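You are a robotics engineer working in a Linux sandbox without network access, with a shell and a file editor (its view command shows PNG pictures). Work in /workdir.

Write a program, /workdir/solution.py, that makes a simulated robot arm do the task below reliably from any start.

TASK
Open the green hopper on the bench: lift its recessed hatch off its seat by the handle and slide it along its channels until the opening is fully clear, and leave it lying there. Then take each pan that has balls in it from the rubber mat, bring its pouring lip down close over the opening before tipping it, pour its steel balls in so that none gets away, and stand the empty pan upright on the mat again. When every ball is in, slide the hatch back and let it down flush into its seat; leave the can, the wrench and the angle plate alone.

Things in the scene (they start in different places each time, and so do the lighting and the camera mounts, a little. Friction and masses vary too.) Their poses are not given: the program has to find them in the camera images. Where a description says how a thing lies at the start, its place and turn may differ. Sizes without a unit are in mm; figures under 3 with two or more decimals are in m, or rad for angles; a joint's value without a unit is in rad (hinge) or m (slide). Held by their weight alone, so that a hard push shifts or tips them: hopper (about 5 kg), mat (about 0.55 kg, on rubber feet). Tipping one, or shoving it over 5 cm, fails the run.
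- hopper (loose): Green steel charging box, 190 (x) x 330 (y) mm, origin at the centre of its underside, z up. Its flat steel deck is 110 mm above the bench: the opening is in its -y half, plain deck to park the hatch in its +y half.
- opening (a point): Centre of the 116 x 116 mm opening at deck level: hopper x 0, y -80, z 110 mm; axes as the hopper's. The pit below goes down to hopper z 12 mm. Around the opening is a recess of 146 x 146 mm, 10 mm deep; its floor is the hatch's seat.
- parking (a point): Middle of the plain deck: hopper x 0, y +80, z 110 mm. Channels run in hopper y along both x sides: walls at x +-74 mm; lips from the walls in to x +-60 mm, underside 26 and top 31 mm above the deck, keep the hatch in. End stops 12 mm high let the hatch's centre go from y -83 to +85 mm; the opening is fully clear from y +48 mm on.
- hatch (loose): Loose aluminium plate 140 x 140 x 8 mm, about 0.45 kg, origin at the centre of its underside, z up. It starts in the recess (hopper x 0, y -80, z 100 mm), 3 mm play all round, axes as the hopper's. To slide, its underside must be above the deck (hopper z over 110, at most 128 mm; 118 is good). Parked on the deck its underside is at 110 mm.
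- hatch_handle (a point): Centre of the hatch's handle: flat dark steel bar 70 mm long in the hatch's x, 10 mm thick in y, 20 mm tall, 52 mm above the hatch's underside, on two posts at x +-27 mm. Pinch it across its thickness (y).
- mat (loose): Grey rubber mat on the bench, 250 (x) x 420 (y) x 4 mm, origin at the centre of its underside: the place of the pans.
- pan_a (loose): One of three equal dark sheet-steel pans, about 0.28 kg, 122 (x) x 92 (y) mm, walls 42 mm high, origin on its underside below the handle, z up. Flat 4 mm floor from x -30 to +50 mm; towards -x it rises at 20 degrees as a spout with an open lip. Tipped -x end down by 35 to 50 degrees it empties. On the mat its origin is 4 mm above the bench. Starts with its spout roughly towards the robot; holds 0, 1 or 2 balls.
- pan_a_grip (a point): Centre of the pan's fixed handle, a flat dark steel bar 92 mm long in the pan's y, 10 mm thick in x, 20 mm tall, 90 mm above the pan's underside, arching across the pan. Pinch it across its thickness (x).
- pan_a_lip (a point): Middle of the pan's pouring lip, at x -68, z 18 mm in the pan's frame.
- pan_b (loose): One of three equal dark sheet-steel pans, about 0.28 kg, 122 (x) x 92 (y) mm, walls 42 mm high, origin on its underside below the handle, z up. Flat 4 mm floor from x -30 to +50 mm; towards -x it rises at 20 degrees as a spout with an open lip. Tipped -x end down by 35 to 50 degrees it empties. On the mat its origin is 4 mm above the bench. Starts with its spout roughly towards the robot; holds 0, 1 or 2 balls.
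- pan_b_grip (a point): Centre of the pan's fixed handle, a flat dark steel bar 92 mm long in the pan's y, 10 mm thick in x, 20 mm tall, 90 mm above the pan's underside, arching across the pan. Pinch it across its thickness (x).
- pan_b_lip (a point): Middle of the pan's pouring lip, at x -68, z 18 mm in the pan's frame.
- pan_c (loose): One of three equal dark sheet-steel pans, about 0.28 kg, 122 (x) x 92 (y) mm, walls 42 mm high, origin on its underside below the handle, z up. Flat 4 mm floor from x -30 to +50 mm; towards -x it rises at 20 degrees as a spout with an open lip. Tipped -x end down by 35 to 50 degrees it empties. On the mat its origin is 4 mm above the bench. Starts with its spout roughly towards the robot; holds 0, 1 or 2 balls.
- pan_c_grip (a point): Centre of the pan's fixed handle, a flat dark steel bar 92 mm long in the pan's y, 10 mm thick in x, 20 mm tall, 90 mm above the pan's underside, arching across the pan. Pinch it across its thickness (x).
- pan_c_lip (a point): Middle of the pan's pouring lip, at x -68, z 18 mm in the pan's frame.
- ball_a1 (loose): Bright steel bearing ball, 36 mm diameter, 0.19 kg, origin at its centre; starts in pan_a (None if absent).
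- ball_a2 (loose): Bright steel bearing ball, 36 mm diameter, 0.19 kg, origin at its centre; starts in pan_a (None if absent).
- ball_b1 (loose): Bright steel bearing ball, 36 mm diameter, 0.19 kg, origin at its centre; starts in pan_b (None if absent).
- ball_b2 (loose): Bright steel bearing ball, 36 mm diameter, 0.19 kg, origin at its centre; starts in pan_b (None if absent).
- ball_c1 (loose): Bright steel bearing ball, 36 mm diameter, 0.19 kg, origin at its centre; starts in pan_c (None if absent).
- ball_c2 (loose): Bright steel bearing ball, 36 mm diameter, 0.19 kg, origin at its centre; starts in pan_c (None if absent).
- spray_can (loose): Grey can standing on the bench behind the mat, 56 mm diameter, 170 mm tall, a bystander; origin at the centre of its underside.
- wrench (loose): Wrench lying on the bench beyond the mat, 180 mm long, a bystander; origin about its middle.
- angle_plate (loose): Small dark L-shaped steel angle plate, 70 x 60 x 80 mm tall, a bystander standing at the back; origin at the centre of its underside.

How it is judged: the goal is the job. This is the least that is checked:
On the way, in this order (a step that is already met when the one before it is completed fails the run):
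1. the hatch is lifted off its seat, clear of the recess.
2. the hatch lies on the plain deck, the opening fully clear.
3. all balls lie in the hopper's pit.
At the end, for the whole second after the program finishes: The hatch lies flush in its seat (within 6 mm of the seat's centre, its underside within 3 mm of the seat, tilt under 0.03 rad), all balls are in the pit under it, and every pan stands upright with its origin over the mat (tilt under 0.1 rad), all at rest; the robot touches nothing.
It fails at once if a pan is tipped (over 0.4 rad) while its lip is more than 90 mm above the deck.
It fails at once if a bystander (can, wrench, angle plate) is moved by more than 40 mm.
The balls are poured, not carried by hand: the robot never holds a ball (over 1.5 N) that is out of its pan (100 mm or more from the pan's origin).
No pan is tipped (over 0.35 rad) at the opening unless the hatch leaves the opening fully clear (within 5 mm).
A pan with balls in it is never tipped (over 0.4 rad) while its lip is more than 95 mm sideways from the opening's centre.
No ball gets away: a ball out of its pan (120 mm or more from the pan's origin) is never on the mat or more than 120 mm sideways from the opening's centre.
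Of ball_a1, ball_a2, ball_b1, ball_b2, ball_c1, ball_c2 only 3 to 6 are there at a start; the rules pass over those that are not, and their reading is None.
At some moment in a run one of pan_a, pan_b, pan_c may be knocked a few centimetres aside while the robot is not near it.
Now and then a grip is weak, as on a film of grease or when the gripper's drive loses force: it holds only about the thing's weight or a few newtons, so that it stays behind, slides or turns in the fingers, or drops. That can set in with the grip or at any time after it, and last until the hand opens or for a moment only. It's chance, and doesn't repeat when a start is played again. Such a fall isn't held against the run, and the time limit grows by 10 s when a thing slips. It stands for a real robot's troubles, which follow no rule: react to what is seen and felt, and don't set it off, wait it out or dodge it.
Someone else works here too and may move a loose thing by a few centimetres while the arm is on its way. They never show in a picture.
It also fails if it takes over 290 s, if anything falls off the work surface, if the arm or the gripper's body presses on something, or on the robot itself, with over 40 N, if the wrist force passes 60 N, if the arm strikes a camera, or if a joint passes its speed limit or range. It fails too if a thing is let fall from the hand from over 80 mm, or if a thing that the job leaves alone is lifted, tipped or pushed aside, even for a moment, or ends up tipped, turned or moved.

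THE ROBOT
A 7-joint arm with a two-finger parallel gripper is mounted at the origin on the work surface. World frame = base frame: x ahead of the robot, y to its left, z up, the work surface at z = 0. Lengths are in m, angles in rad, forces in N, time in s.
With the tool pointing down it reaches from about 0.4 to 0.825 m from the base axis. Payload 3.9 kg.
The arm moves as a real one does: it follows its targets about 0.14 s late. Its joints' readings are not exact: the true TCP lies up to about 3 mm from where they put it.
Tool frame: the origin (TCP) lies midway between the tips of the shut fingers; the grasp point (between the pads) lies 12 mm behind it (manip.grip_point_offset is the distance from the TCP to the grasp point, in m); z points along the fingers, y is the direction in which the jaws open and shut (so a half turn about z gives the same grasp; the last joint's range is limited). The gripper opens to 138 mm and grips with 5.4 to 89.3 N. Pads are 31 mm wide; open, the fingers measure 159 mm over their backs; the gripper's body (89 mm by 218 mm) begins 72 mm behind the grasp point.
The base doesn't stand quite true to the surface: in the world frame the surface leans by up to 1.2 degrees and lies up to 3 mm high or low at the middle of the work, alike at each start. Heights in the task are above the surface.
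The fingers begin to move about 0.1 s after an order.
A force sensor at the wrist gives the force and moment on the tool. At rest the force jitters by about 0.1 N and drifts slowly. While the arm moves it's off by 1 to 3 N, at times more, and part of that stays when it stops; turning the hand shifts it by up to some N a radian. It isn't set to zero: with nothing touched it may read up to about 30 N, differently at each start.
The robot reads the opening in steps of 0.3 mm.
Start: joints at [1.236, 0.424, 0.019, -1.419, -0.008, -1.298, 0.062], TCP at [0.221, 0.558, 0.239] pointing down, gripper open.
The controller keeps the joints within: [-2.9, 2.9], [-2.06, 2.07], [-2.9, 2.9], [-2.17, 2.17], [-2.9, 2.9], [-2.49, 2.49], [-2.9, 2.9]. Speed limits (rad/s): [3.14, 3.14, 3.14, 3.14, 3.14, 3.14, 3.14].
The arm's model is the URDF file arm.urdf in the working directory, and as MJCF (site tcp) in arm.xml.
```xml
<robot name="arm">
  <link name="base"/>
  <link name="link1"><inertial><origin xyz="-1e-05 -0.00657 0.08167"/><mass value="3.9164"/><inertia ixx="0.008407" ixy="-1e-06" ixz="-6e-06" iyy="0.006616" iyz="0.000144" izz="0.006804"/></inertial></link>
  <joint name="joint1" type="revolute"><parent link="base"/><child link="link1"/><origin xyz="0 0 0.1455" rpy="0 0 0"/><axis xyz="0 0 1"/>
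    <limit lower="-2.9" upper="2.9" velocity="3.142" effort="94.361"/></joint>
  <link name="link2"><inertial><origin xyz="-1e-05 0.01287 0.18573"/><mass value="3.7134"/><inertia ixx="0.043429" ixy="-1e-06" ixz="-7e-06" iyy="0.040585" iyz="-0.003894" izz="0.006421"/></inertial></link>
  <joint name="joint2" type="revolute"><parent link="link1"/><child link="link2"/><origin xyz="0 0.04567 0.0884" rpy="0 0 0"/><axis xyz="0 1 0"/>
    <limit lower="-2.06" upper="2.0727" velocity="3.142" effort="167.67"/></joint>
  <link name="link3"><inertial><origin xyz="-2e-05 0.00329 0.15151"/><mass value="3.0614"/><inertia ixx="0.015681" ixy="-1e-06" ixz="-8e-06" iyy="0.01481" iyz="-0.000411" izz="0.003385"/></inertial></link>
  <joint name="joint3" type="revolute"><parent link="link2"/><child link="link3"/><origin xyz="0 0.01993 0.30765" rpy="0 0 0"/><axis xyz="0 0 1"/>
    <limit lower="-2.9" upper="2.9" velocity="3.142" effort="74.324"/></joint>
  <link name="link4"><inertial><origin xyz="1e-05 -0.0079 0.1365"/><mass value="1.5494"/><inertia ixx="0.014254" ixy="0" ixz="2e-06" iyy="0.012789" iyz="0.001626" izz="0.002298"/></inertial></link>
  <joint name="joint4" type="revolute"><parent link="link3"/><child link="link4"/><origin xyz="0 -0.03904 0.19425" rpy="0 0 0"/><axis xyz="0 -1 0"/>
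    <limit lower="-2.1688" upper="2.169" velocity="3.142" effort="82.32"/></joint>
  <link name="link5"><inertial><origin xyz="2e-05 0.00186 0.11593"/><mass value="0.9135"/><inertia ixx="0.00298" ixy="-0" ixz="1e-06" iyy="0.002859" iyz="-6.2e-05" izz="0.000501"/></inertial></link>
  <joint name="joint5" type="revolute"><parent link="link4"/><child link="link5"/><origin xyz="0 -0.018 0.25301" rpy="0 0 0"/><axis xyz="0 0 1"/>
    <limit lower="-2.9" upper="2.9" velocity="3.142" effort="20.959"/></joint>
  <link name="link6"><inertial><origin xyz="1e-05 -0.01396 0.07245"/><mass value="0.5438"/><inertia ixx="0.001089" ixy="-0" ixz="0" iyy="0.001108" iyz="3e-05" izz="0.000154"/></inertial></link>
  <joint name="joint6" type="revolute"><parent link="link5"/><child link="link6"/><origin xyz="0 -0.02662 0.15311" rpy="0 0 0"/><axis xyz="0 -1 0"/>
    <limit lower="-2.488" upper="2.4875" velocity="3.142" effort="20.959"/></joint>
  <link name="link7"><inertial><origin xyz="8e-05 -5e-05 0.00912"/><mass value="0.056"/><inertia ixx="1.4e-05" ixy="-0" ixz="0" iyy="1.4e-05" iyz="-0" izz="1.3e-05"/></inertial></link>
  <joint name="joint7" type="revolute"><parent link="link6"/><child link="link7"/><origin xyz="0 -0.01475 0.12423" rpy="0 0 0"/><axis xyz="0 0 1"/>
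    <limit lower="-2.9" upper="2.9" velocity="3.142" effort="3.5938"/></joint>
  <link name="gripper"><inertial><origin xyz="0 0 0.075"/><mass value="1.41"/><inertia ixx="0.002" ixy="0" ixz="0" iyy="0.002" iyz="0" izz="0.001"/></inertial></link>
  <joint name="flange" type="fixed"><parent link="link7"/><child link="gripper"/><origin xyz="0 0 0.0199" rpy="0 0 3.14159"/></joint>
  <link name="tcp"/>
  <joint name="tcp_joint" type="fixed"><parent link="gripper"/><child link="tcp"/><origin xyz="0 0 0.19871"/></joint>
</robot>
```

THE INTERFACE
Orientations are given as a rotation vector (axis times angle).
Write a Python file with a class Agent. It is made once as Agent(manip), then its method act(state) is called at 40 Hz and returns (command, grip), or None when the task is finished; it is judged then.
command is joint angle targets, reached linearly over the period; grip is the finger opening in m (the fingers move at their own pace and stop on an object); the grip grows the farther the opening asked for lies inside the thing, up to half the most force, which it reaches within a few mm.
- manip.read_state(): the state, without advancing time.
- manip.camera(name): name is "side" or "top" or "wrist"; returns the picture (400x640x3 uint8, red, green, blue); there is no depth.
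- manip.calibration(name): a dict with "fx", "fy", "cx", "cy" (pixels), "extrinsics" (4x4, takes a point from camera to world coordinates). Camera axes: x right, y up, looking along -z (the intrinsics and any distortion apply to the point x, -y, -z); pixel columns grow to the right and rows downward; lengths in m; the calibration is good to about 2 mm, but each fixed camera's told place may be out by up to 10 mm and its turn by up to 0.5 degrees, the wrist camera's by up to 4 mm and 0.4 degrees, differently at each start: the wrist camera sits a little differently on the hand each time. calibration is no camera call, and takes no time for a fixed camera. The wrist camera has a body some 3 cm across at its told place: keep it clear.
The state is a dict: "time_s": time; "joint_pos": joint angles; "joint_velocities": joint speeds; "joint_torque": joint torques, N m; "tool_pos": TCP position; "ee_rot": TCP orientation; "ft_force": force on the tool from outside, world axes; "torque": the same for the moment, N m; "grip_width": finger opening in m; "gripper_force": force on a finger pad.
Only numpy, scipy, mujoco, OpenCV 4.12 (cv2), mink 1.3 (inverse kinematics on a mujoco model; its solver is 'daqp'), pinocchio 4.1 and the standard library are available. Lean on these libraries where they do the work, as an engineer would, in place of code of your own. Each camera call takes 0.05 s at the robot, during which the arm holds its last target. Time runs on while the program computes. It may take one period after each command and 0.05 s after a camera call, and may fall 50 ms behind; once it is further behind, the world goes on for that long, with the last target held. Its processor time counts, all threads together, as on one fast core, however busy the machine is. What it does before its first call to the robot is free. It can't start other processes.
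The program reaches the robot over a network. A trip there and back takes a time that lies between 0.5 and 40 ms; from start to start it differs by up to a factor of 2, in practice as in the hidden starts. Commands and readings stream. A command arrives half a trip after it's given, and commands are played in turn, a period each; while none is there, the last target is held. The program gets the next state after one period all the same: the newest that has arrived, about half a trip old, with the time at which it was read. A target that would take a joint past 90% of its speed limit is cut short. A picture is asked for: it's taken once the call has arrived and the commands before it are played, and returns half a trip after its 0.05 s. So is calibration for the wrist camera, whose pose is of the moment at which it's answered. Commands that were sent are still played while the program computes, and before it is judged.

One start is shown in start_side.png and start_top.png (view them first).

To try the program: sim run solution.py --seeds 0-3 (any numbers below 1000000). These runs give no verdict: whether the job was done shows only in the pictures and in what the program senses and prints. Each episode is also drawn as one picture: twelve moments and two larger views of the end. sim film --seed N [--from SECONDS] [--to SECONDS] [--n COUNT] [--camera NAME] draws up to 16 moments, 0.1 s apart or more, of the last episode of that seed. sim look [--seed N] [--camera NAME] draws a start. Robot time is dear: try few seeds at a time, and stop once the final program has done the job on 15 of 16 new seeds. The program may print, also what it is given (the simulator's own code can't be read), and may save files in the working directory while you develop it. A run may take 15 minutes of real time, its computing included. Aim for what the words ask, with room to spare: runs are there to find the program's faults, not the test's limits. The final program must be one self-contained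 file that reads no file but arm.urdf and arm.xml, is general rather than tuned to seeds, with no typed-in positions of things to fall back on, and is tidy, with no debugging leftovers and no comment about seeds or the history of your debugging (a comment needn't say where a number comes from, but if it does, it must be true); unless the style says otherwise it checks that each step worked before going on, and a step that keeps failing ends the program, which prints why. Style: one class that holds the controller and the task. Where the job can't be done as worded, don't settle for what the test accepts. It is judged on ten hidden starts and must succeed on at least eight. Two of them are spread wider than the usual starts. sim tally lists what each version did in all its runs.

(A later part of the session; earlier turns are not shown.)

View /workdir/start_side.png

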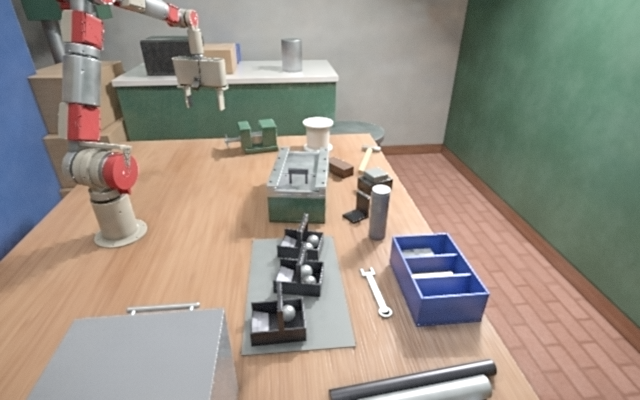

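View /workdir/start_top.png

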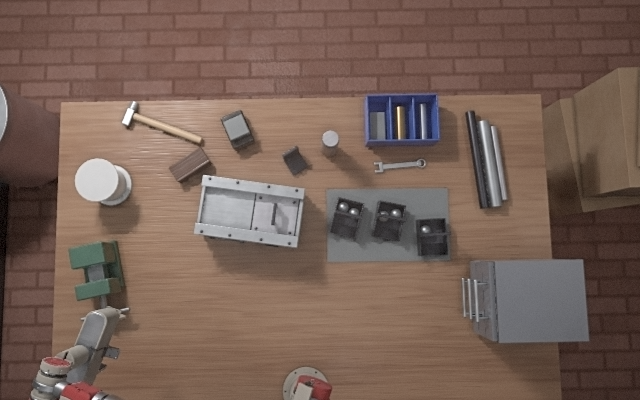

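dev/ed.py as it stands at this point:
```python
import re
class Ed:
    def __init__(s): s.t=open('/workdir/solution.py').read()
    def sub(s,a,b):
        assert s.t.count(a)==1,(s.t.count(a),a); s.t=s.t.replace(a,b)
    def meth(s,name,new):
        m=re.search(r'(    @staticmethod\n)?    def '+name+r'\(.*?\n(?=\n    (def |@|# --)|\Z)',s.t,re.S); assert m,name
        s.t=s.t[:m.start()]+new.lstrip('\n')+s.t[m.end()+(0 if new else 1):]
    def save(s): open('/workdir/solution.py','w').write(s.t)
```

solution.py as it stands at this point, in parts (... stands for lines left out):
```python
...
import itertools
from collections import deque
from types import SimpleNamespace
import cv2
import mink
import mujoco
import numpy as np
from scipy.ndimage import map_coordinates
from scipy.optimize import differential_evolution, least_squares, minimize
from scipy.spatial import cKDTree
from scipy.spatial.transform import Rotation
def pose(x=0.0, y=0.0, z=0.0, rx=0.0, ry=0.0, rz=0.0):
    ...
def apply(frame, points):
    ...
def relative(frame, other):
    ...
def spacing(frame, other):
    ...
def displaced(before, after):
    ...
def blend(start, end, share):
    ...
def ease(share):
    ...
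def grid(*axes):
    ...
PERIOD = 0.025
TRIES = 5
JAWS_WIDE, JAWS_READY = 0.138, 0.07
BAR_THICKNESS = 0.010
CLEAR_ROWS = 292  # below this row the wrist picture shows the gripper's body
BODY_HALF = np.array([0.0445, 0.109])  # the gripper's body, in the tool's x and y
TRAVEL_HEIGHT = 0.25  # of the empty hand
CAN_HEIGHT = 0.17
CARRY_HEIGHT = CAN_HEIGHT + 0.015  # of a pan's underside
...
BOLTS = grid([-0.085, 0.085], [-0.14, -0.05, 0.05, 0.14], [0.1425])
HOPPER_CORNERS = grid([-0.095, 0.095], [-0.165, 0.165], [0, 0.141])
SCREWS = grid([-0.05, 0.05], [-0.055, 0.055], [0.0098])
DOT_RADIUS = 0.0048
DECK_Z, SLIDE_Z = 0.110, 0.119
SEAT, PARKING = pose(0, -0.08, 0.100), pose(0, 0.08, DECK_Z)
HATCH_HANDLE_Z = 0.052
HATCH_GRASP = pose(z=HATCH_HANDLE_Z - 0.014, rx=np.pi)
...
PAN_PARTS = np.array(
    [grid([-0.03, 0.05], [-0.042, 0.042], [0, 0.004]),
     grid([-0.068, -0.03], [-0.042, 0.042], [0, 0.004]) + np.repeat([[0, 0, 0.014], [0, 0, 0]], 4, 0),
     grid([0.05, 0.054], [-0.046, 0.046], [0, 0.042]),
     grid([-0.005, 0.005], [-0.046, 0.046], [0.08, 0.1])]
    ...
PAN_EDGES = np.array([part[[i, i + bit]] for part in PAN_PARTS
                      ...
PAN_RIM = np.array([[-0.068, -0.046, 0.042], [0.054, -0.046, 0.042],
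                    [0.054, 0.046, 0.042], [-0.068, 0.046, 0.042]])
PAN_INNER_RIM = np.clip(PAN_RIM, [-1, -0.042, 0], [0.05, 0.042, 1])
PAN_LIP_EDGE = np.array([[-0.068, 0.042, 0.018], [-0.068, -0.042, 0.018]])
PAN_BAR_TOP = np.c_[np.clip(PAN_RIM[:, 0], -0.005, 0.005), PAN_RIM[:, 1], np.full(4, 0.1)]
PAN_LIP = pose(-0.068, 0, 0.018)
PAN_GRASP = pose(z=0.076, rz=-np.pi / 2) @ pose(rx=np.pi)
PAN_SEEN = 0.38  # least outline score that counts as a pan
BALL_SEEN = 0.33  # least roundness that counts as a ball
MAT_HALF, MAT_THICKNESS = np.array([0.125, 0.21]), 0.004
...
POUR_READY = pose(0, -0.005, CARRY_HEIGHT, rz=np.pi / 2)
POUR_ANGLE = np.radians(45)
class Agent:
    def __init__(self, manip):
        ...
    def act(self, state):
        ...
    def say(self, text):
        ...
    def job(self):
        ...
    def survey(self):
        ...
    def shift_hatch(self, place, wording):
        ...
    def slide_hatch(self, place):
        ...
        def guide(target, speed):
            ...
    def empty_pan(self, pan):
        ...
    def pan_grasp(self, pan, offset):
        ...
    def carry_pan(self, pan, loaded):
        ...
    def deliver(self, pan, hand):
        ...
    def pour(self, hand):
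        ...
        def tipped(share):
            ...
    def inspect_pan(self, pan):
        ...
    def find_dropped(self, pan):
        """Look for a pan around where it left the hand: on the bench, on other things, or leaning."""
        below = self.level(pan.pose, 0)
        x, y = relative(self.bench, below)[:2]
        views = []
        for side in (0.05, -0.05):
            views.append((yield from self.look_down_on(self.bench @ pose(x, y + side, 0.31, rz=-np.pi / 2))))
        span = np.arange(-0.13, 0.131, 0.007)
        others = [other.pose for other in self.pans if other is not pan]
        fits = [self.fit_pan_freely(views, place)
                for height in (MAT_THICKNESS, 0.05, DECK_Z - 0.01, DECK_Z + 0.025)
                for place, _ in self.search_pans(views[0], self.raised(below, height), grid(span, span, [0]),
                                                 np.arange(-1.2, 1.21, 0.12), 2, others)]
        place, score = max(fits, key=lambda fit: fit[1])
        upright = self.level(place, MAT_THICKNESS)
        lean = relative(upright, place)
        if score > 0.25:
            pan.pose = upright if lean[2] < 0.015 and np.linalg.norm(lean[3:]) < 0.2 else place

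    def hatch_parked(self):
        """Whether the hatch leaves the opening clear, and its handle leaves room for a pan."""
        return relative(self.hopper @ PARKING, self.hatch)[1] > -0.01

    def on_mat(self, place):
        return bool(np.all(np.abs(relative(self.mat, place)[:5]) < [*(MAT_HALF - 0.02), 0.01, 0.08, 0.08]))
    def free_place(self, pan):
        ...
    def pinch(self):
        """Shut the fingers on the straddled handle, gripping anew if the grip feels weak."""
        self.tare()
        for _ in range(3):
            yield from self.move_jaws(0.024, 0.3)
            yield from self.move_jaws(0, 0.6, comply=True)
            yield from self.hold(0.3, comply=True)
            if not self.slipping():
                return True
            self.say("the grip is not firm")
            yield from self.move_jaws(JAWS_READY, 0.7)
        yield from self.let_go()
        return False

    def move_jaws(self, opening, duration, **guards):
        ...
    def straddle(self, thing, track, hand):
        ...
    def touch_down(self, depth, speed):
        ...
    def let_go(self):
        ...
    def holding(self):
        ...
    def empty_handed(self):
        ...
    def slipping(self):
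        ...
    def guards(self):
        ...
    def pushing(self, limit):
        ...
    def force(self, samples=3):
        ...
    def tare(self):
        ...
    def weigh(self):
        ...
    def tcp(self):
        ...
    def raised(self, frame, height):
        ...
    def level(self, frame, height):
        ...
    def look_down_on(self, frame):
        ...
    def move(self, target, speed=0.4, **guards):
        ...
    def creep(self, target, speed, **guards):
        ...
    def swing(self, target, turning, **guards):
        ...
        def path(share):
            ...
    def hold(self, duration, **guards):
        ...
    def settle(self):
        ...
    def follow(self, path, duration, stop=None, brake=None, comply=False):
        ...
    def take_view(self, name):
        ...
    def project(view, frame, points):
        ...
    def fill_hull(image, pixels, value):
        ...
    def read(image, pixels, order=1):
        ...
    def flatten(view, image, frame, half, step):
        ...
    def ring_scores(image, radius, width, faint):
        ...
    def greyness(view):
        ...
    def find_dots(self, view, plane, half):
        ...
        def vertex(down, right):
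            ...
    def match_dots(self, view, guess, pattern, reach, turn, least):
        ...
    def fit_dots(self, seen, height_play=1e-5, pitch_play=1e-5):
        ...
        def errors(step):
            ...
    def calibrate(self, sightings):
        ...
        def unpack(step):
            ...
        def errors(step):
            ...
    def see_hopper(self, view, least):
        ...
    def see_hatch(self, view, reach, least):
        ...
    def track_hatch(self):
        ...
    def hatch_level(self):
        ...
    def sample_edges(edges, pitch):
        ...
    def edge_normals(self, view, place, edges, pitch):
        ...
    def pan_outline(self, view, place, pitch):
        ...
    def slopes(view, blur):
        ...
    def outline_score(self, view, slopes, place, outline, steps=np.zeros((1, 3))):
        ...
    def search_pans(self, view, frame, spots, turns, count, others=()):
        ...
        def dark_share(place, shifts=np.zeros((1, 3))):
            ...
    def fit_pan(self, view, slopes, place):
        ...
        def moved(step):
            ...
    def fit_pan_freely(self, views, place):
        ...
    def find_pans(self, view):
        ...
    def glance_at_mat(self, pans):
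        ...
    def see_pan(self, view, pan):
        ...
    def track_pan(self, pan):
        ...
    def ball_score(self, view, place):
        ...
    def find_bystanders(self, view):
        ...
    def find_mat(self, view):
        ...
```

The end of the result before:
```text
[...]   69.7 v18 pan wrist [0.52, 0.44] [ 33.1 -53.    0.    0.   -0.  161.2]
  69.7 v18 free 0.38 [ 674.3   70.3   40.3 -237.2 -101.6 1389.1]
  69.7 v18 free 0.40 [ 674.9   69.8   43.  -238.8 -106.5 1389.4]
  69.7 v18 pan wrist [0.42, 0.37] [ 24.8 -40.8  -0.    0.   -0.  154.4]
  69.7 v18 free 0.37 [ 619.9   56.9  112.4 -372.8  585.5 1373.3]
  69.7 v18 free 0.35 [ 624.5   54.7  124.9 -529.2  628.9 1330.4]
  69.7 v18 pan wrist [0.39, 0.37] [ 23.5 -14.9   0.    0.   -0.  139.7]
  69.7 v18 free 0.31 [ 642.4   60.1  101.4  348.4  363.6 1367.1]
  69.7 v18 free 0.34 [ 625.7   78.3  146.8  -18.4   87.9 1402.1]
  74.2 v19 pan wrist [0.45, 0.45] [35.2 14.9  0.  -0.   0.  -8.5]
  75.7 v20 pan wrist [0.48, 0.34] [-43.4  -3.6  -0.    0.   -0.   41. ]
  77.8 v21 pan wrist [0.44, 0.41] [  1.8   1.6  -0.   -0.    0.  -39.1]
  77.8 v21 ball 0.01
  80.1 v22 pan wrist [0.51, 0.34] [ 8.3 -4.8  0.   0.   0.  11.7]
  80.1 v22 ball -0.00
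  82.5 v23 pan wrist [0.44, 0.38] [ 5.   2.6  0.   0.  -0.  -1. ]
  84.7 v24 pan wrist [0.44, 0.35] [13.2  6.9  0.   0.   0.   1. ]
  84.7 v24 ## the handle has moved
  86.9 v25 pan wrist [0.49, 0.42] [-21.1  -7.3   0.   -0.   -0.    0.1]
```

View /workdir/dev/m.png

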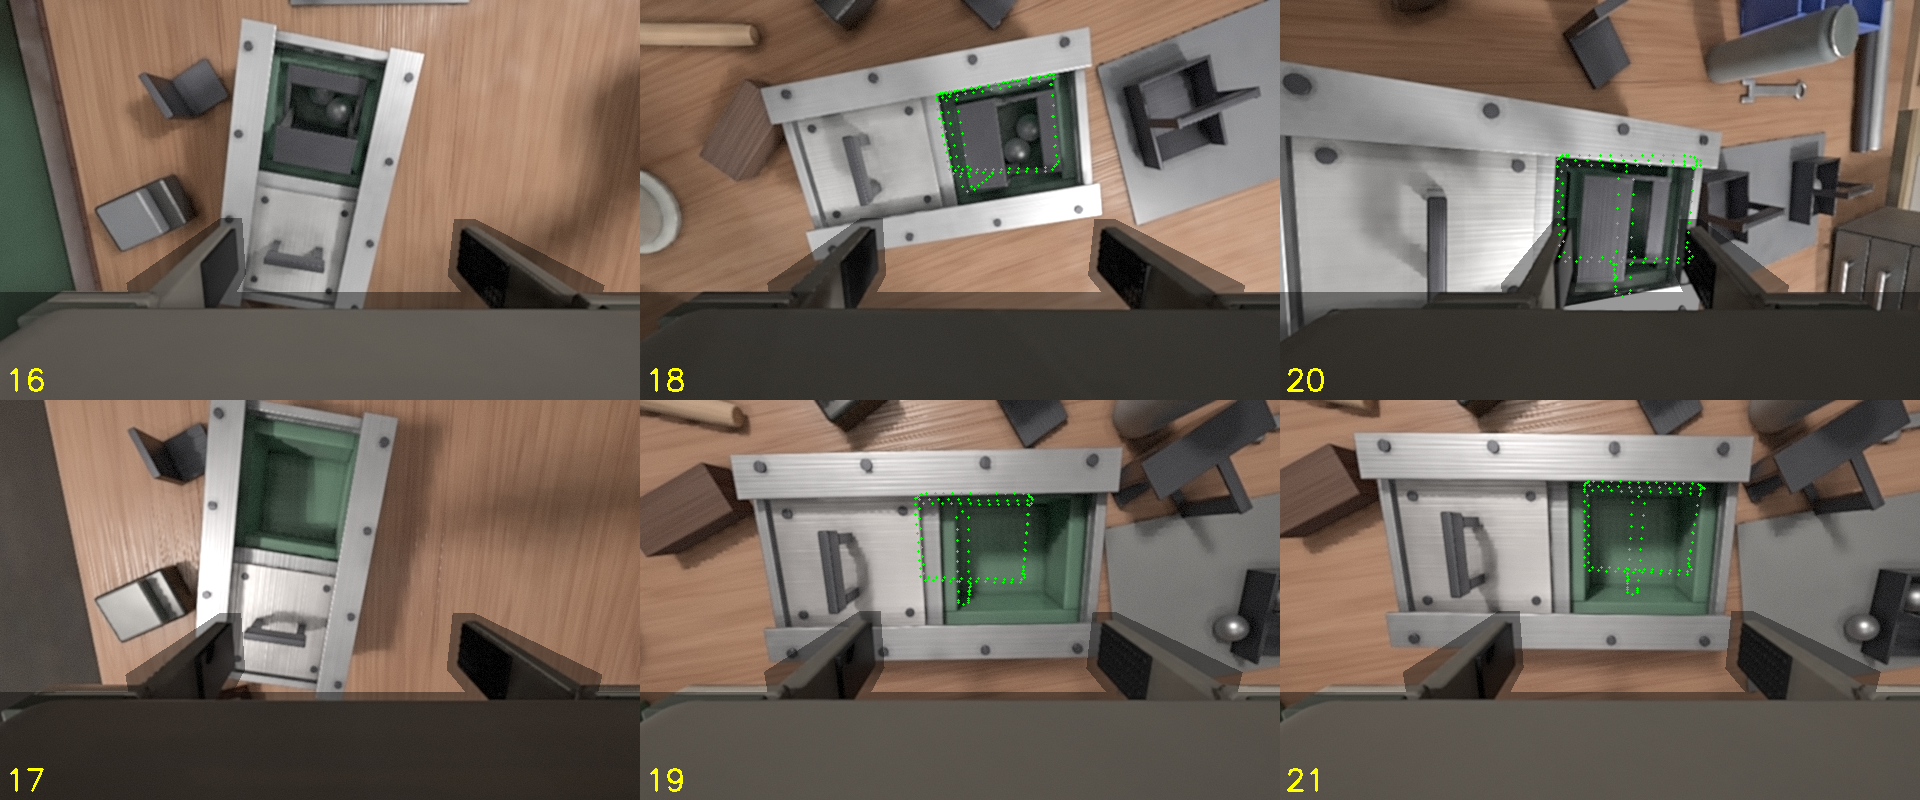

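```bash
cd /workdir; cat > dev/e8.py <<'E'
from ed import Ed
e=Ed()
e.sub('''        place, score = max(fits, key=lambda fit: fit[1])
''','''        place, score = max(fits, key=lambda fit: fit[1] - self.inside_hopper(fit[0]))
        if score < 0.33 or self.inside_hopper(place):
            raise RuntimeError(f"{pan.name} is not to be seen with its handle up: "
                               "it may have toppled or fallen into the pit")
''')
e.sub('''        if score > 0.25:
            pan.pose = upright''','''        pan.pose = upright''')
e.sub('''    def hatch_parked(''','''    def inside_hopper(self, place):
        """Whether a pan at this pose would have its flat floor sunk into the hopper's body."""
        floor = apply(np.linalg.inv(self.hopper) @ place, PAN_PARTS[0])
        return bool(np.all(np.abs(floor) < [*HOPPER_CORNERS[-1, :2], DECK_Z - 0.03], axis=1).any())

    def hatch_parked(''')
e.sub('''            self.say("the grip is not firm")
''','''            if self.empty_handed():
                self.say("the fingers shut on nothing")
                break
            self.say("the grip is not firm")
''')
e.save()
E
python3 dev/e8.py; sed -n 50,490p solution.py; awk 'length>115' solution.py
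```

```text
    return start @ pose(*(share * relative(start, end)))


def ease(share):
    """Minimum-jerk ramp from 0 to 1."""
    share = min(max(share, 0.0), 1.0)
    return share ** 3 * (10 - 15 * share + 6 * share ** 2)


def grid(*axes):
    return np.stack(np.meshgrid(*axes, indexing="ij"), -1).reshape(-1, len(axes)).astype(float)


PERIOD = 0.025
TRIES = 5
JAWS_WIDE, JAWS_READY = 0.138, 0.07
BAR_THICKNESS = 0.010
CLEAR_ROWS = 292  # below this row the wrist picture shows the gripper's body
BODY_HALF = np.array([0.0445, 0.109])  # the gripper's body, in the tool's x and y
TRAVEL_HEIGHT = 0.25  # of the empty hand
CAN_HEIGHT = 0.17
CARRY_HEIGHT = CAN_HEIGHT + 0.015  # of a pan's underside

# Hopper and hatch, each in its own frame. A grasp is the TCP's pose in the thing's frame.
BOLTS = grid([-0.085, 0.085], [-0.14, -0.05, 0.05, 0.14], [0.1425])
HOPPER_CORNERS = grid([-0.095, 0.095], [-0.165, 0.165], [0, 0.141])
SCREWS = grid([-0.05, 0.05], [-0.055, 0.055], [0.0098])
DOT_RADIUS = 0.0048
DECK_Z, SLIDE_Z = 0.110, 0.119
SEAT, PARKING = pose(0, -0.08, 0.100), pose(0, 0.08, DECK_Z)
HATCH_HANDLE_Z = 0.052
HATCH_GRASP = pose(z=HATCH_HANDLE_Z - 0.014, rx=np.pi)

# Pan, in its own frame: convex parts of eight corners each.
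PAN_PARTS = np.array(
    [grid([-0.03, 0.05], [-0.042, 0.042], [0, 0.004]),
     grid([-0.068, -0.03], [-0.042, 0.042], [0, 0.004]) + np.repeat([[0, 0, 0.014], [0, 0, 0]], 4, 0),
     grid([0.05, 0.054], [-0.046, 0.046], [0, 0.042]),
     grid([-0.005, 0.005], [-0.046, 0.046], [0.08, 0.1])]
    + [grid([-0.068, 0.054], [side * 0.042, side * 0.046], [0, 0.042]) for side in (-1, 1)]
    + [grid([-0.005, 0.005], [side * 0.042, side * 0.046], [0.042, 0.08]) for side in (-1, 1)])
PAN_EDGES = np.array([part[[i, i + bit]] for part in PAN_PARTS
                      for bit in (1, 2, 4) for i in range(8) if not i & bit])
PAN_RIM = np.array([[-0.068, -0.046, 0.042], [0.054, -0.046, 0.042],
                    [0.054, 0.046, 0.042], [-0.068, 0.046, 0.042]])
PAN_INNER_RIM = np.clip(PAN_RIM, [-1, -0.042, 0], [0.05, 0.042, 1])
PAN_LIP_EDGE = np.array([[-0.068, 0.042, 0.018], [-0.068, -0.042, 0.018]])
PAN_BAR_TOP = np.c_[np.clip(PAN_RIM[:, 0], -0.005, 0.005), PAN_RIM[:, 1], np.full(4, 0.1)]
PAN_LIP = pose(-0.068, 0, 0.018)
PAN_GRASP = pose(z=0.076, rz=-np.pi / 2) @ pose(rx=np.pi)
PAN_SEEN = 0.38  # least outline score that counts as a pan
BALL_SEEN = 0.33  # least roundness that counts as a ball
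MAT_HALF, MAT_THICKNESS = np.array([0.125, 0.21]), 0.004

# The pan pours along the channels, its spout towards the hopper's -y end.
POUR_READY = pose(0, -0.005, CARRY_HEIGHT, rz=np.pi / 2)
POUR_ANGLE = np.radians(45)


class Agent:
    def __init__(self, manip):
        cv2.setNumThreads(1)
        model = mujoco.MjModel.from_xml_path("arm.xml")
        self.arm = mink.Configuration(model)
        self.tcp_task = mink.FrameTask("tcp", "site", position_cost=1.0, orientation_cost=0.5)
        self.elbow_task = mink.PostureTask(model, cost=[0, 0, 0.01, 0, 0, 0, 0])
        self.elbow_task.set_target(np.zeros(model.nq))
        speeds = {model.joint(i).name: 2.4 for i in range(model.njnt)}
        self.limits = [mink.ConfigurationLimit(model, min_distance_from_limits=0.04),
                       mink.VelocityLimit(model, speeds)]

        self.manip = manip
        self.state = manip.read_state()
        self.arm.update(self.state["joint_pos"])
        self.goal = self.last_hold = self.tcp()
        self.camera_offset = relative(self.goal, manip.calibration("wrist")["extrinsics"])[:2]
        self.jaws = JAWS_WIDE
        self.forces = deque([self.state["ft_force"]], maxlen=6)
        self.force_zero = np.array(self.state["ft_force"])
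        self.load = 0.0

        self.mount_error = {}
        self.bench = np.eye(4)
        self.hopper = self.hatch = self.mat = self.bystanders = None
        self.pans = []
        self.steps = self.job()

    def act(self, state):
        self.state = state
        self.forces.append(state["ft_force"])
        if self.holding():
            self.last_hold = self.tcp()
        try:
            return next(self.steps, None)
        except RuntimeError as reason:
            self.say(f"giving up: {reason}")
            return None

    def say(self, text):
        print(f"{self.state['time_s']:6.1f} s  {text}")

    # ------------------------------------------------------------------ the task

    def job(self):
        start = self.goal
        for _ in range(TRIES):
            fault = yield from self.survey()
            if not fault:
                break
            self.say(fault)
            yield from self.move(start)
        else:
            raise RuntimeError(fault)
        yield from self.shift_hatch(PARKING, "parked")
        waiting = self.pans
        for _ in range(TRIES):
            for pan in waiting:
                yield from self.empty_pan(pan)
            yield from self.shift_hatch(SEAT, "flush in its seat")
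            yield from self.look_down_on(self.hopper @ pose(0, PARKING[1, 3], TRAVEL_HEIGHT))
            self.glance_at_mat(self.pans)
            waiting = [pan for pan in self.pans if not self.on_mat(pan.glimpse)]
            if not waiting:
                self.say("done")
                return
        raise RuntimeError("the pans do not stay on the mat")

    def survey(self):
        """Find everything and calibrate the cameras on the hopper's bolts; returns a fault or None."""
        self.mount_error = {}
        top = self.take_view("top")
        sightings = [self.match_dots(top, np.eye(4), BOLTS, reach=(0.9, 0.7), turn=1.2, least=6)]
        if not sightings[0]:
            return "the top camera does not show the hopper"
        self.hopper = sightings[0].pose
        for x, y, turn in [(-0.03, 0.1, 0.7), (0, 0.03, -np.pi / 2), (0.04, -0.08, 0)]:
            view = yield from self.look_down_on(self.hopper @ pose(x, y, 0.29, rz=turn))
            sightings.append(self.match_dots(view, self.hopper, BOLTS, (0.08, 0.08), 0.4, least=4))
        sightings = [seen for seen in sightings if seen]
        if len(sightings) < 3:
            return "the wrist camera does not show the hopper"
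        if self.calibrate(sightings) > 0.7:
            return "the views of the hopper do not agree"
        self.hatch = self.hopper @ SEAT
        top.camera = top.camera @ self.mount_error["top"]
        self.mat = self.find_mat(top)
        self.bystanders = self.find_bystanders(top)
        places = sorted(self.find_pans(top), key=lambda place: spacing(self.hopper, place))
        if len(places) < 3:
            return f"the top camera shows {len(places)} of the 3 pans"
        self.pans = [SimpleNamespace(name=f"pan {i + 1}", pose=place, glimpse=place,
                                     dropped=False, weighed_empty=False)
                     for i, place in enumerate(places)]
        return None

    def shift_hatch(self, place, wording):
        """Bring the hatch to `place` in the hopper's frame, until a look from above confirms it."""
        allowed = [0.0045, 0.0045, 0.003, 0.04] if place is SEAT else [0.008, 0.006, 0.005, 0.1]
        for tries_left in range(TRIES, -1, -1):
            along = relative(self.hopper, self.hatch)[1]
            view = yield from self.look_down_on(self.hopper @ pose(0, along, TRAVEL_HEIGHT))
            if not (self.see_hopper(view, least=4) and self.see_hatch(view, reach=0.17, least=3)):
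                self.say("the hopper or the hatch is not in view")
                self.hatch = self.hopper @ blend(SEAT, PARKING, tries_left / TRIES)
            elif np.all(np.abs(relative(self.hopper @ place, self.hatch)[:4]) < allowed):
                self.say(f"the hatch is {wording}")
                return
            elif (tries_left and (yield from self.straddle(self.hatch_level(), self.track_hatch, HATCH_GRASP))
                  and (yield from self.pinch())):
                lowest = self.raised(self.goal, SEAT[2, 3] - relative(self.hopper, self.hatch)[2] - 0.005)
                if not (yield from self.slide_hatch(place)):
                    self.say("the hatch slipped or caught")
                yield from self.touch_down(relative(self.goal, lowest)[2], speed=0.009)
                yield from self.let_go()
        raise RuntimeError(f"the hatch is not {wording} after {TRIES} tries")

    def slide_hatch(self, place):
        """Lift the gripped hatch and line it up over `place`; False if it slips or catches."""
        x, _, z = relative(self.hopper, self.hatch)[:3]
        in_hand = np.linalg.inv(self.goal) @ self.hopper @ pose(x, relative(self.hopper, self.goal)[1], z)

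        def guide(target, speed):
            arrived = yield from self.move(target, speed, comply=True,
                                           stop=lambda: self.pushing(18), brake=self.slipping)
            self.hatch = self.goal @ in_hand
            return arrived and (yield from self.weigh()) > 2.5

        if not (yield from guide(self.raised(self.goal, SLIDE_Z - z), 0.02)):
            return False
        over = pose(0, place[1, 3], SLIDE_Z)
        for _ in range(3):
            if not (yield from guide(self.hopper @ over @ np.linalg.inv(in_hand), 0.07)):
                return False
            if self.track_hatch() is None:
                break
            x, y, _, _, _, turn = relative(self.hopper @ over, self.hatch)
            if max(abs(x), abs(y)) + 0.07 * abs(turn) < 0.0012:
                break
            in_hand = np.linalg.inv(self.goal) @ self.hopper @ over @ pose(x, y, rz=turn)
        return True

    def empty_pan(self, pan):
        """Work on a pan until it is seen standing empty on the mat."""
        offsets = itertools.cycle([0, 0.02, 0, -0.02])
        offset = next(offsets)
        for tries_left in range(TRIES, -1, -1):
            loaded = yield from self.inspect_pan(pan)
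            if not loaded and self.on_mat(pan.pose):
                self.say(f"{pan.name} stands empty on the mat")
                return
            if not tries_left:
                break
            if loaded and not self.hatch_parked():
                yield from self.shift_hatch(PARKING, "parked")
            elif not (yield from self.straddle(pan.pose, lambda: self.track_pan(pan),
                                               self.pan_grasp(pan, offset))):
                offset = next(offsets)
            elif (yield from self.pinch()):
                yield from self.carry_pan(pan, loaded)
                yield from self.let_go()
        raise RuntimeError(f"{pan.name} is not empty and on the mat after {TRIES} tries")

    def pan_grasp(self, pan, offset):
        """A grasp `offset` along the handle; higher if the gripper's body might meet the can."""
        hand = pose(y=offset) @ PAN_GRASP
        around = np.abs(apply(np.linalg.inv(pan.pose @ hand), self.bystanders)[:, :2])
        return pose(z=0.011) @ hand if np.all(around < BODY_HALF + 0.015, axis=1).any() else hand

    def carry_pan(self, pan, loaded):
        """Lift the gripped pan, pour it out if it is loaded, and stand it on the mat."""
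        _, y, z = relative(pan.pose, self.goal)[:3]
        hand = pose(0, y, z - PAN_GRASP[2, 3]) @ PAN_GRASP
        landing = self.goal
        lifted = ((yield from self.move(self.raised(self.goal, 0.015), 0.025,
                                        stop=lambda: self.pushing(22), brake=self.slipping))
                  and (yield from self.weigh()) > 1.5
                  and (yield from self.move(self.level(pan.pose, CARRY_HEIGHT) @ hand, 0.22, **self.guards())))
        if lifted:
            if loaded and not (yield from self.deliver(pan, hand)):
                self.say(f"pouring {pan.name} was broken off")
            pan.pose = self.free_place(pan)
            landing = pan.pose @ hand
            for _ in range(TRIES):
                above = self.level(pan.pose, CARRY_HEIGHT) @ hand
                if self.empty_handed() or (yield from self.swing(above, (0.2, 1), brake=self.empty_handed,
                                                                 stop=lambda: self.pushing(18))):
                    break
                yield from self.move(self.raised(self.goal, 0.02), 0.04)
            else:
                raise RuntimeError(f"the way back to the mat is blocked for {pan.name}")
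        else:
            self.say(f"{pan.name} did not come up firmly")
        if self.holding() and relative(self.goal, landing)[2] > 0.03:
            yield from self.move(self.raised(landing, 0.026), 0.14,
                                 stop=lambda: self.force()[2] > 4, brake=self.empty_handed)
        if self.holding():
            yield from self.touch_down(relative(self.goal, landing)[2] + 0.012, speed=0.014)
        pan.dropped = self.empty_handed() or relative(self.goal, landing)[2] > 0.012
        if pan.dropped:
            self.say(f"{pan.name} slipped or did not reach the mat")
            pan.pose = self.last_hold @ np.linalg.inv(hand)
        pan.glimpse = pan.pose

    def deliver(self, pan, hand):
        """Take the lifted pan to the hopper and pour it out; False if that is not safe."""
        full = self.load
        if not (yield from self.swing(self.hopper @ POUR_READY @ hand, (0, 0.8), **self.guards())):
            return False
        if (yield from self.weigh()) < 1.5:
            return False
        view = self.take_view("wrist")
        if not self.see_hopper(view, least=3):
            return False
        self.see_hatch(view, reach=0.06, least=2)
        if not (self.hatch_parked() and (yield from self.pour(hand))):
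            return False
        left = yield from self.weigh()
        self.say(f"{pan.name} poured: {full:.1f} N before, {left:.1f} N after")
        pan.weighed_empty = full - left < 0.8 and left < 4.2
        self.glance_at_mat([other for other in self.pans if other is not pan])
        return True

    def pour(self, hand):
        """Lower the lip over the opening, tip the pan about it, and come back level."""
        def tipped(share):
            angle = ease(share) * POUR_ANGLE
            lip_height = DECK_Z + 0.04 - 0.02 * ease(angle / np.radians(35))
            lip = self.hopper @ pose(0, -0.068, lip_height, rz=np.pi / 2) @ pose(ry=-angle)
            return lip @ np.linalg.inv(PAN_LIP) @ hand

        poured = ((yield from self.move(tipped(0), 0.07, **self.guards()))
                  and (yield from self.follow(tipped, 3.2, **self.guards()))
                  and (yield from self.hold(0.4, **self.guards())))
        if self.holding():
            start, ready = self.goal, self.hopper @ POUR_READY @ hand
            yield from self.follow(lambda share: blend(start, ready, ease(share)), 2.4,
                                   stop=lambda: self.pushing(25))
        return poured

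    def inspect_pan(self, pan):
        """Measure a pan's pose and say whether it holds a ball, looking from both sides of its handle."""
        if spacing(pan.pose, pan.glimpse) > 0.015:
            pan.pose = pan.glimpse
        for side in (0.04, -0.07):
            for _ in range(TRIES):
                if pan.dropped:
                    yield from self.find_dropped(pan)
                expected = pan.pose
                above = self.level(expected, relative(self.bench, expected)[2] + 0.2)
                view = yield from self.look_down_on(above @ pose(side, rz=-np.pi / 2))
                pan.dropped = not self.see_pan(view, pan)
                if not pan.dropped and spacing(expected, pan.pose) < 0.025:
                    break
            else:
                raise RuntimeError(f"{pan.name} is nowhere to be seen with its handle up")
            if not pan.weighed_empty and self.ball_score(view, pan.pose) > BALL_SEEN:
                return True
        return False

    def find_dropped(self, pan):
        """Look for a pan around where it left the hand: on the bench, on other things, or leaning."""
        below = self.level(pan.pose, 0)
        x, y = relative(self.bench, below)[:2]
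        views = []
        for side in (0.05, -0.05):
            views.append((yield from self.look_down_on(self.bench @ pose(x, y + side, 0.31, rz=-np.pi / 2))))
        span = np.arange(-0.13, 0.131, 0.007)
        others = [other.pose for other in self.pans if other is not pan]
        fits = [self.fit_pan_freely(views, place)
                for height in (MAT_THICKNESS, 0.05, DECK_Z - 0.01, DECK_Z + 0.025)
                for place, _ in self.search_pans(views[0], self.raised(below, height), grid(span, span, [0]),
                                                 np.arange(-1.2, 1.21, 0.12), 2, others)]
        place, score = max(fits, key=lambda fit: fit[1] - self.inside_hopper(fit[0]))
        if score < 0.33 or self.inside_hopper(place):
            raise RuntimeError(f"{pan.name} is not to be seen with its handle up: "
                               "it may have toppled or fallen into the pit")
        upright = self.level(place, MAT_THICKNESS)
        lean = relative(upright, place)
        pan.pose = upright if lean[2] < 0.015 and np.linalg.norm(lean[3:]) < 0.2 else place

    def inside_hopper(self, place):
        """Whether a pan at this pose would have its flat floor sunk into the hopper's body."""
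        floor = apply(np.linalg.inv(self.hopper) @ place, PAN_PARTS[0])
        return bool(np.all(np.abs(floor) < [*HOPPER_CORNERS[-1, :2], DECK_Z - 0.03], axis=1).any())

    def hatch_parked(self):
        """Whether the hatch leaves the opening clear, and its handle leaves room for a pan."""
        return relative(self.hopper @ PARKING, self.hatch)[1] > -0.01

    def on_mat(self, place):
        return bool(np.all(np.abs(relative(self.mat, place)[:5]) < [*(MAT_HALF - 0.02), 0.01, 0.08, 0.08]))

    def free_place(self, pan):
        """The place on the mat nearest to where the pan stood that leaves room around it."""
        x, y, _, _, _, turn = relative(self.mat, pan.pose)
        rim = np.vstack([PAN_RIM, self.sample_edges(list(zip(PAN_RIM, np.roll(PAN_RIM, 1, 0))), 0.01)[0]])
        others = np.vstack([apply(np.linalg.inv(self.mat) @ place, rim) for other in self.pans
                            if other is not pan for place in (other.pose, other.glimpse)])
        spots = grid(np.arange(-0.06, 0.021, 0.005), np.arange(-0.155, 0.156, 0.005), [0])
        options = []
        for angle in np.clip(turn, -0.4, 0.4) * np.array([1, 0.5, 0]):
            local = (others - spots[:, None]) @ pose(rz=angle)[:3, :3]
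            gap = np.maximum(PAN_RIM[0] - local, local - PAN_RIM[2])[..., :2].max(2).min(1)
            costs = (np.hypot(spots[:, 0] - x, spots[:, 1] - y) + 0.02 * abs(angle)
                     + 20 * np.maximum(0.02 - gap, 0))
            options.append((costs.min(), self.mat @ pose(*spots[costs.argmin()], rz=angle)))
        return min(options, key=lambda option: option[0])[1]

    # ------------------------------------------------------------------ hand skills

    def pinch(self):
        """Shut the fingers on the straddled handle, gripping anew if the grip feels weak."""
        self.tare()
        for _ in range(3):
            yield from self.move_jaws(0.024, 0.3)
            yield from self.move_jaws(0, 0.6, comply=True)
            yield from self.hold(0.3, comply=True)
            if not self.slipping():
                return True
            if self.empty_handed():
                self.say("the fingers shut on nothing")
                break
            self.say("the grip is not firm")
            yield from self.move_jaws(JAWS_READY, 0.7)
        yield from self.let_go()
        return False

    def move_jaws(self, opening, duration, **guards):
        for jaws in np.linspace(self.jaws, opening, round(duration / PERIOD)):
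            self.jaws = jaws
            yield from self.hold(PERIOD, **guards)

    def straddle(self, thing, track, hand):
        """Bring the open fingers down around the handle of `thing`, whose pose `track` measures anew."""
        self.jaws = JAWS_READY
        self.tare()
        above = hand @ pose(z=-0.045)
        for _ in range(TRIES):
            for motion, stage, speed in [(self.move, above, 0.22), (self.creep, hand, 0.028)]:
                expected = thing
                arrived = yield from motion(thing @ stage, speed, stop=lambda: self.pushing(10))
                yield from self.settle()
                thing = track() if arrived else None
                if thing is None:
                    self.say("the handle is out of sight" if arrived else "the way to the handle is blocked")
                    yield from self.let_go()
                    return False
                if displaced(expected, thing):
                    self.say("the handle has moved")
                    yield from self.move(expected @ above, 0.1)
                    break
            else:
                return True
        return False

    def touch_down(self, depth, speed):
        """Lower by at most `depth`, until what is in the hand rests on something."""
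        yield from self.creep(self.raised(self.goal, -depth), speed, stop=lambda: self.force()[2] > 1.0)

    def let_go(self):
        yield from self.move_jaws(max(self.jaws, 0.05), 0.5)
        yield from self.hold(0.25)
        yield from self.move(self.goal @ pose(z=-0.05), 0.12)

    def holding(self):
        return self.jaws == 0 and self.state["grip_width"] > BAR_THICKNESS / 2

    def empty_handed(self):
        return not self.holding()

    def slipping(self):
        """Whether the pinch has lost its force or no longer lies flat on the bar."""
        return self.state["gripper_force"] < 20 or abs(self.state["grip_width"] - BAR_THICKNESS) > 0.003

    def guards(self):
        """What ends a move with a pan in the hand."""
        return {"stop": lambda: self.pushing(14), "brake": self.slipping}

    def pushing(self, limit):
        return np.linalg.norm(self.force() + [0, 0, self.load]) > limit

            scores.append(dark_share(place, shifts) + self.outline_score(view, slopes, place, (*rim, True), shifts))
```

```bash
cd /workdir; cat > dev/e9.py <<'E'
from ed import Ed
e=Ed()
e.sub('def guide(target, speed):','def guide(target, speed, limit):')
e.sub('stop=lambda: self.pushing(18), brake=self.slipping','stop=lambda: self.pushing(limit), brake=self.slipping')
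e.sub('self.weigh()) > 2.5','self.weigh()) > LEAST_LOAD')
e.sub('SLIDE_Z - z), 0.02)','SLIDE_Z - z), speed=0.02, limit=18)')
e.sub('np.linalg.inv(in_hand), 0.07)','np.linalg.inv(in_hand), speed=0.07, limit=10)')
e.sub('self.weigh()) < 1.5','self.weigh()) < LEAST_LOAD')
e.sub('BAR_THICKNESS = 0.010\n','BAR_THICKNESS = 0.010\nLEAST_LOAD = 1.3  # a lighter load means that the thing has stayed behind\n')
e.sub('BALL_SEEN = 0.33','BALL_SEEN = 0.3')
e.meth('carry_pan','''
    def carry_pan(self, pan, loaded):
        """Lift the gripped pan, pour it out if it is loaded, and stand it on the mat."""
        _, y, z = relative(pan.pose, self.goal)[:3]
        hand = pose(0, y, z - PAN_GRASP[2, 3]) @ PAN_GRASP
        landing = self.goal
        if (yield from self.lift_pan(self.level(pan.pose, CARRY_HEIGHT) @ hand)):
            if loaded and not (yield from self.deliver(pan, hand)):
                self.say(f"pouring {pan.name} was broken off")
            pan.pose = self.free_place(pan)
            landing = pan.pose @ hand
            yield from self.carry_back(self.level(pan.pose, CARRY_HEIGHT) @ hand)
        else:
            self.say(f"{pan.name} did not come up firmly")
        pan.dropped = not (yield from self.set_down(landing))
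        if pan.dropped:
            self.say(f"{pan.name} slipped or did not reach the mat")
            pan.pose = self.last_hold @ np.linalg.inv(hand)
        pan.glimpse = pan.pose

    def lift_pan(self, target):
        """Ease the pan off the ground, weigh it and raise it; False if it slips or catches."""
        return ((yield from self.move(self.raised(self.goal, 0.015), 0.025,
                                      stop=lambda: self.pushing(22), brake=self.slipping))
                and (yield from self.weigh()) > LEAST_LOAD
                and (yield from self.move(target, 0.22, **self.guards())))

    def carry_back(self, target):
        """Carry the pan back over the mat, going higher if it catches on something."""
        for _ in range(TRIES):
            if self.empty_handed() or (yield from self.swing(target, (0.2, 1), brake=self.empty_handed,
                                                             stop=lambda: self.pushing(18))):
                return
            yield from self.move(self.raised(self.goal, 0.02), 0.04)
        raise RuntimeError("the way back to the mat is blocked")

    def set_down(self, landing):
        """Lower the pan until it stands; False if it is lost or stands higher than it should."""
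        if self.holding() and relative(self.goal, landing)[2] > 0.03:
            yield from self.move(self.raised(landing, 0.026), 0.14,
                                 stop=lambda: self.force()[2] > 4, brake=self.empty_handed)
        if self.holding():
            yield from self.touch_down(relative(self.goal, landing)[2] + 0.012, speed=0.014)
        return self.holding() and relative(self.goal, landing)[2] < 0.012
''')
e.sub('''            scores.append(dark_share(place, shifts) + self.outline''','''            scores.append(dark_share(place, shifts)
                          + self.outline''')
e.save()
E
python3 dev/e9.py; sim run solution.py --seeds 100-107
```

```text
seed 100: ran (161.03 s, 6.25 s of it while the program computed)
  peaks (forces smoothed over 0.04 s; joint_speed as a share of its limit): {'wrist_N': 8.07, 'joint_speed': 0.58}; upsets: ['pan_c knocked at 8.4 s']
  printed:
      28.9 s  the hatch is parked
      51.6 s  pan 1 poured: 4.5 N before, 2.6 N after
      64.5 s  pan 1 stands empty on the mat
      86.7 s  pan 2 poured: 5.4 N before, 3.2 N after
      98.9 s  pan 2 stands empty on the mat
     121.7 s  pan 3 poured: 5.1 N before, 3.2 N after
     135.0 s  pan 3 stands empty on the mat
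     156.4 s  the hatch is flush in its seat
     158.8 s  done
seed 101: ran (165.77 s, 6.6 s of it while the program computed)
  peaks (forces smoothed over 0.04 s; joint_speed as a share of its limit): {'wrist_N': 9.07, 'joint_speed': 0.6}; upsets: ['pan_a knocked at 31.4 s']
  printed:
      28.4 s  the hatch is parked
      52.5 s  pan 1 poured: 6.7 N before, 2.8 N after
      65.1 s  pan 1 stands empty on the mat
      89.3 s  pan 2 poured: 6.4 N before, 2.7 N after
     102.2 s  pan 2 stands empty on the mat
     126.2 s  pan 3 poured: 6.5 N before, 2.9 N after
     139.6 s  pan 3 stands empty on the mat
     161.2 s  the hatch is flush in its seat
     163.6 s  done
seed 102: ran (127.76 s, 5.25 s of it while the program computed)
  peaks (forces smoothed over 0.04 s; joint_speed as a share of its limit): {'wrist_N': 9.48, 'joint_speed': 0.57}; upsets: ['pan_b knocked at 11.2 s']
  printed:
      27.3 s  the hatch is parked
      50.8 s  pan 1 poured: 7.2 N before, 3.4 N after
      63.0 s  pan 1 stands empty on the mat
      86.2 s  pan 2 poured: 6.2 N before, 2.4 N after
      98.9 s  pan 2 stands empty on the mat
     102.6 s  pan 3 stands empty on the mat
     123.7 s  the hatch is flush in its seat
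     125.6 s  done
seed 103: ran (181.24 s, 12.05 s of it while the program computed)
  peaks (forces smoothed over 0.04 s; joint_speed as a share of its limit): {'wrist_N': 11.01, 'joint_speed': 0.61}; upsets: ['pan_b knocked at 24.1 s']
  printed:
      28.6 s  the hatch is parked
      54.1 s  pan 1 poured: 7.4 N before, 3.4 N after
      66.8 s  pan 1 stands empty on the mat
      90.4 s  pan 2 poured: 5.1 N before, 3.3 N after
     103.3 s  pan 2 stands empty on the mat
     127.0 s  pan 3 poured: 5.4 N before, 3.4 N after
     156.1 s  pan 3 stands empty on the mat
     176.6 s  the hatch is flush in its seat
     179.1 s  done
seed 104: ran (127.99 s, 5.61 s of it while the program computed)
  peaks (forces smoothed over 0.04 s; joint_speed as a share of its limit): {'wrist_N': 9.75, 'joint_speed': 0.58}; upsets: ['pan_a knocked at 30.0 s']
  printed:
      27.4 s  the hatch is parked
      31.4 s  pan 1 stands empty on the mat
      54.1 s  pan 2 poured: 7.2 N before, 3.2 N after
      66.7 s  pan 2 stands empty on the mat
      89.2 s  pan 3 poured: 7.3 N before, 3.6 N after
     102.3 s  pan 3 stands empty on the mat
     123.6 s  the hatch is flush in its seat
     125.7 s  done
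seed 105: ran (130.72 s, 5.5 s of it while the program computed)
  peaks (forces smoothed over 0.04 s; joint_speed as a share of its limit): {'wrist_N': 9.51, 'joint_speed': 0.6}; upsets: ['pan_b knocked at 30.1 s']
  printed:
      28.8 s  the hatch is parked
      51.5 s  pan 1 poured: 7.3 N before, 3.6 N after
      63.8 s  pan 1 stands empty on the mat
      68.4 s  pan 2 stands empty on the mat
      92.5 s  pan 3 poured: 4.6 N before, 2.9 N after
     105.5 s  pan 3 stands empty on the mat
     126.2 s  the hatch is flush in its seat
     128.5 s  done
seed 106: ran (164.44 s, 6.59 s of it while the program computed)
  peaks (forces smoothed over 0.04 s; joint_speed as a share of its limit): {'wrist_N': 9.67, 'joint_speed': 0.59}; upsets: ['pan_a knocked at 46.5 s']
  printed:
      29.4 s  the hatch is parked
      53.0 s  pan 1 poured: 7.3 N before, 3.5 N after
      65.2 s  pan 1 stands empty on the mat
      89.8 s  pan 2 poured: 4.9 N before, 2.8 N after
     102.1 s  pan 2 stands empty on the mat
     125.8 s  pan 3 poured: 6.7 N before, 2.8 N after
     138.7 s  pan 3 stands empty on the mat
     159.9 s  the hatch is flush in its seat
     162.3 s  done
seed 107: ran (162.67 s, 6.24 s of it while the program computed)
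  peaks (forces smoothed over 0.04 s; joint_speed as a share of its limit): {'wrist_N': 9.37, 'joint_speed': 0.58}; upsets: ['pan_b knocked at 52.9 s']
  printed:
      28.6 s  the hatch is parked
      51.7 s  pan 1 poured: 7.2 N before, 3.4 N after
      64.2 s  pan 1 stands empty on the mat
      88.0 s  pan 2 poured: 6.2 N before, 2.4 N after
     101.0 s  pan 2 stands empty on the mat
     123.9 s  pan 3 poured: 6.3 N before, 2.6 N after
     137.2 s  pan 3 stands empty on the mat
     158.4 s  the hatch is flush in its seat
     160.6 s  done
seed 100 drawn, picture: /workdir/pics/film_22_100.png
seed 101 drawn, picture: /workdir/pics/film_22_101.png
seed 102 drawn, picture: /workdir/pics/film_22_102.png
seed 103 drawn, picture: /workdir/pics/film_22_103.png
seed 104 drawn, picture: /workdir/pics/film_22_104.png
seed 105 drawn, picture: /workdir/pics/film_22_105.png
seed 106 drawn, picture: /workdir/pics/film_22_106.png
seed 107 drawn, picture: /workdir/pics/film_22_107.png
8 run
```

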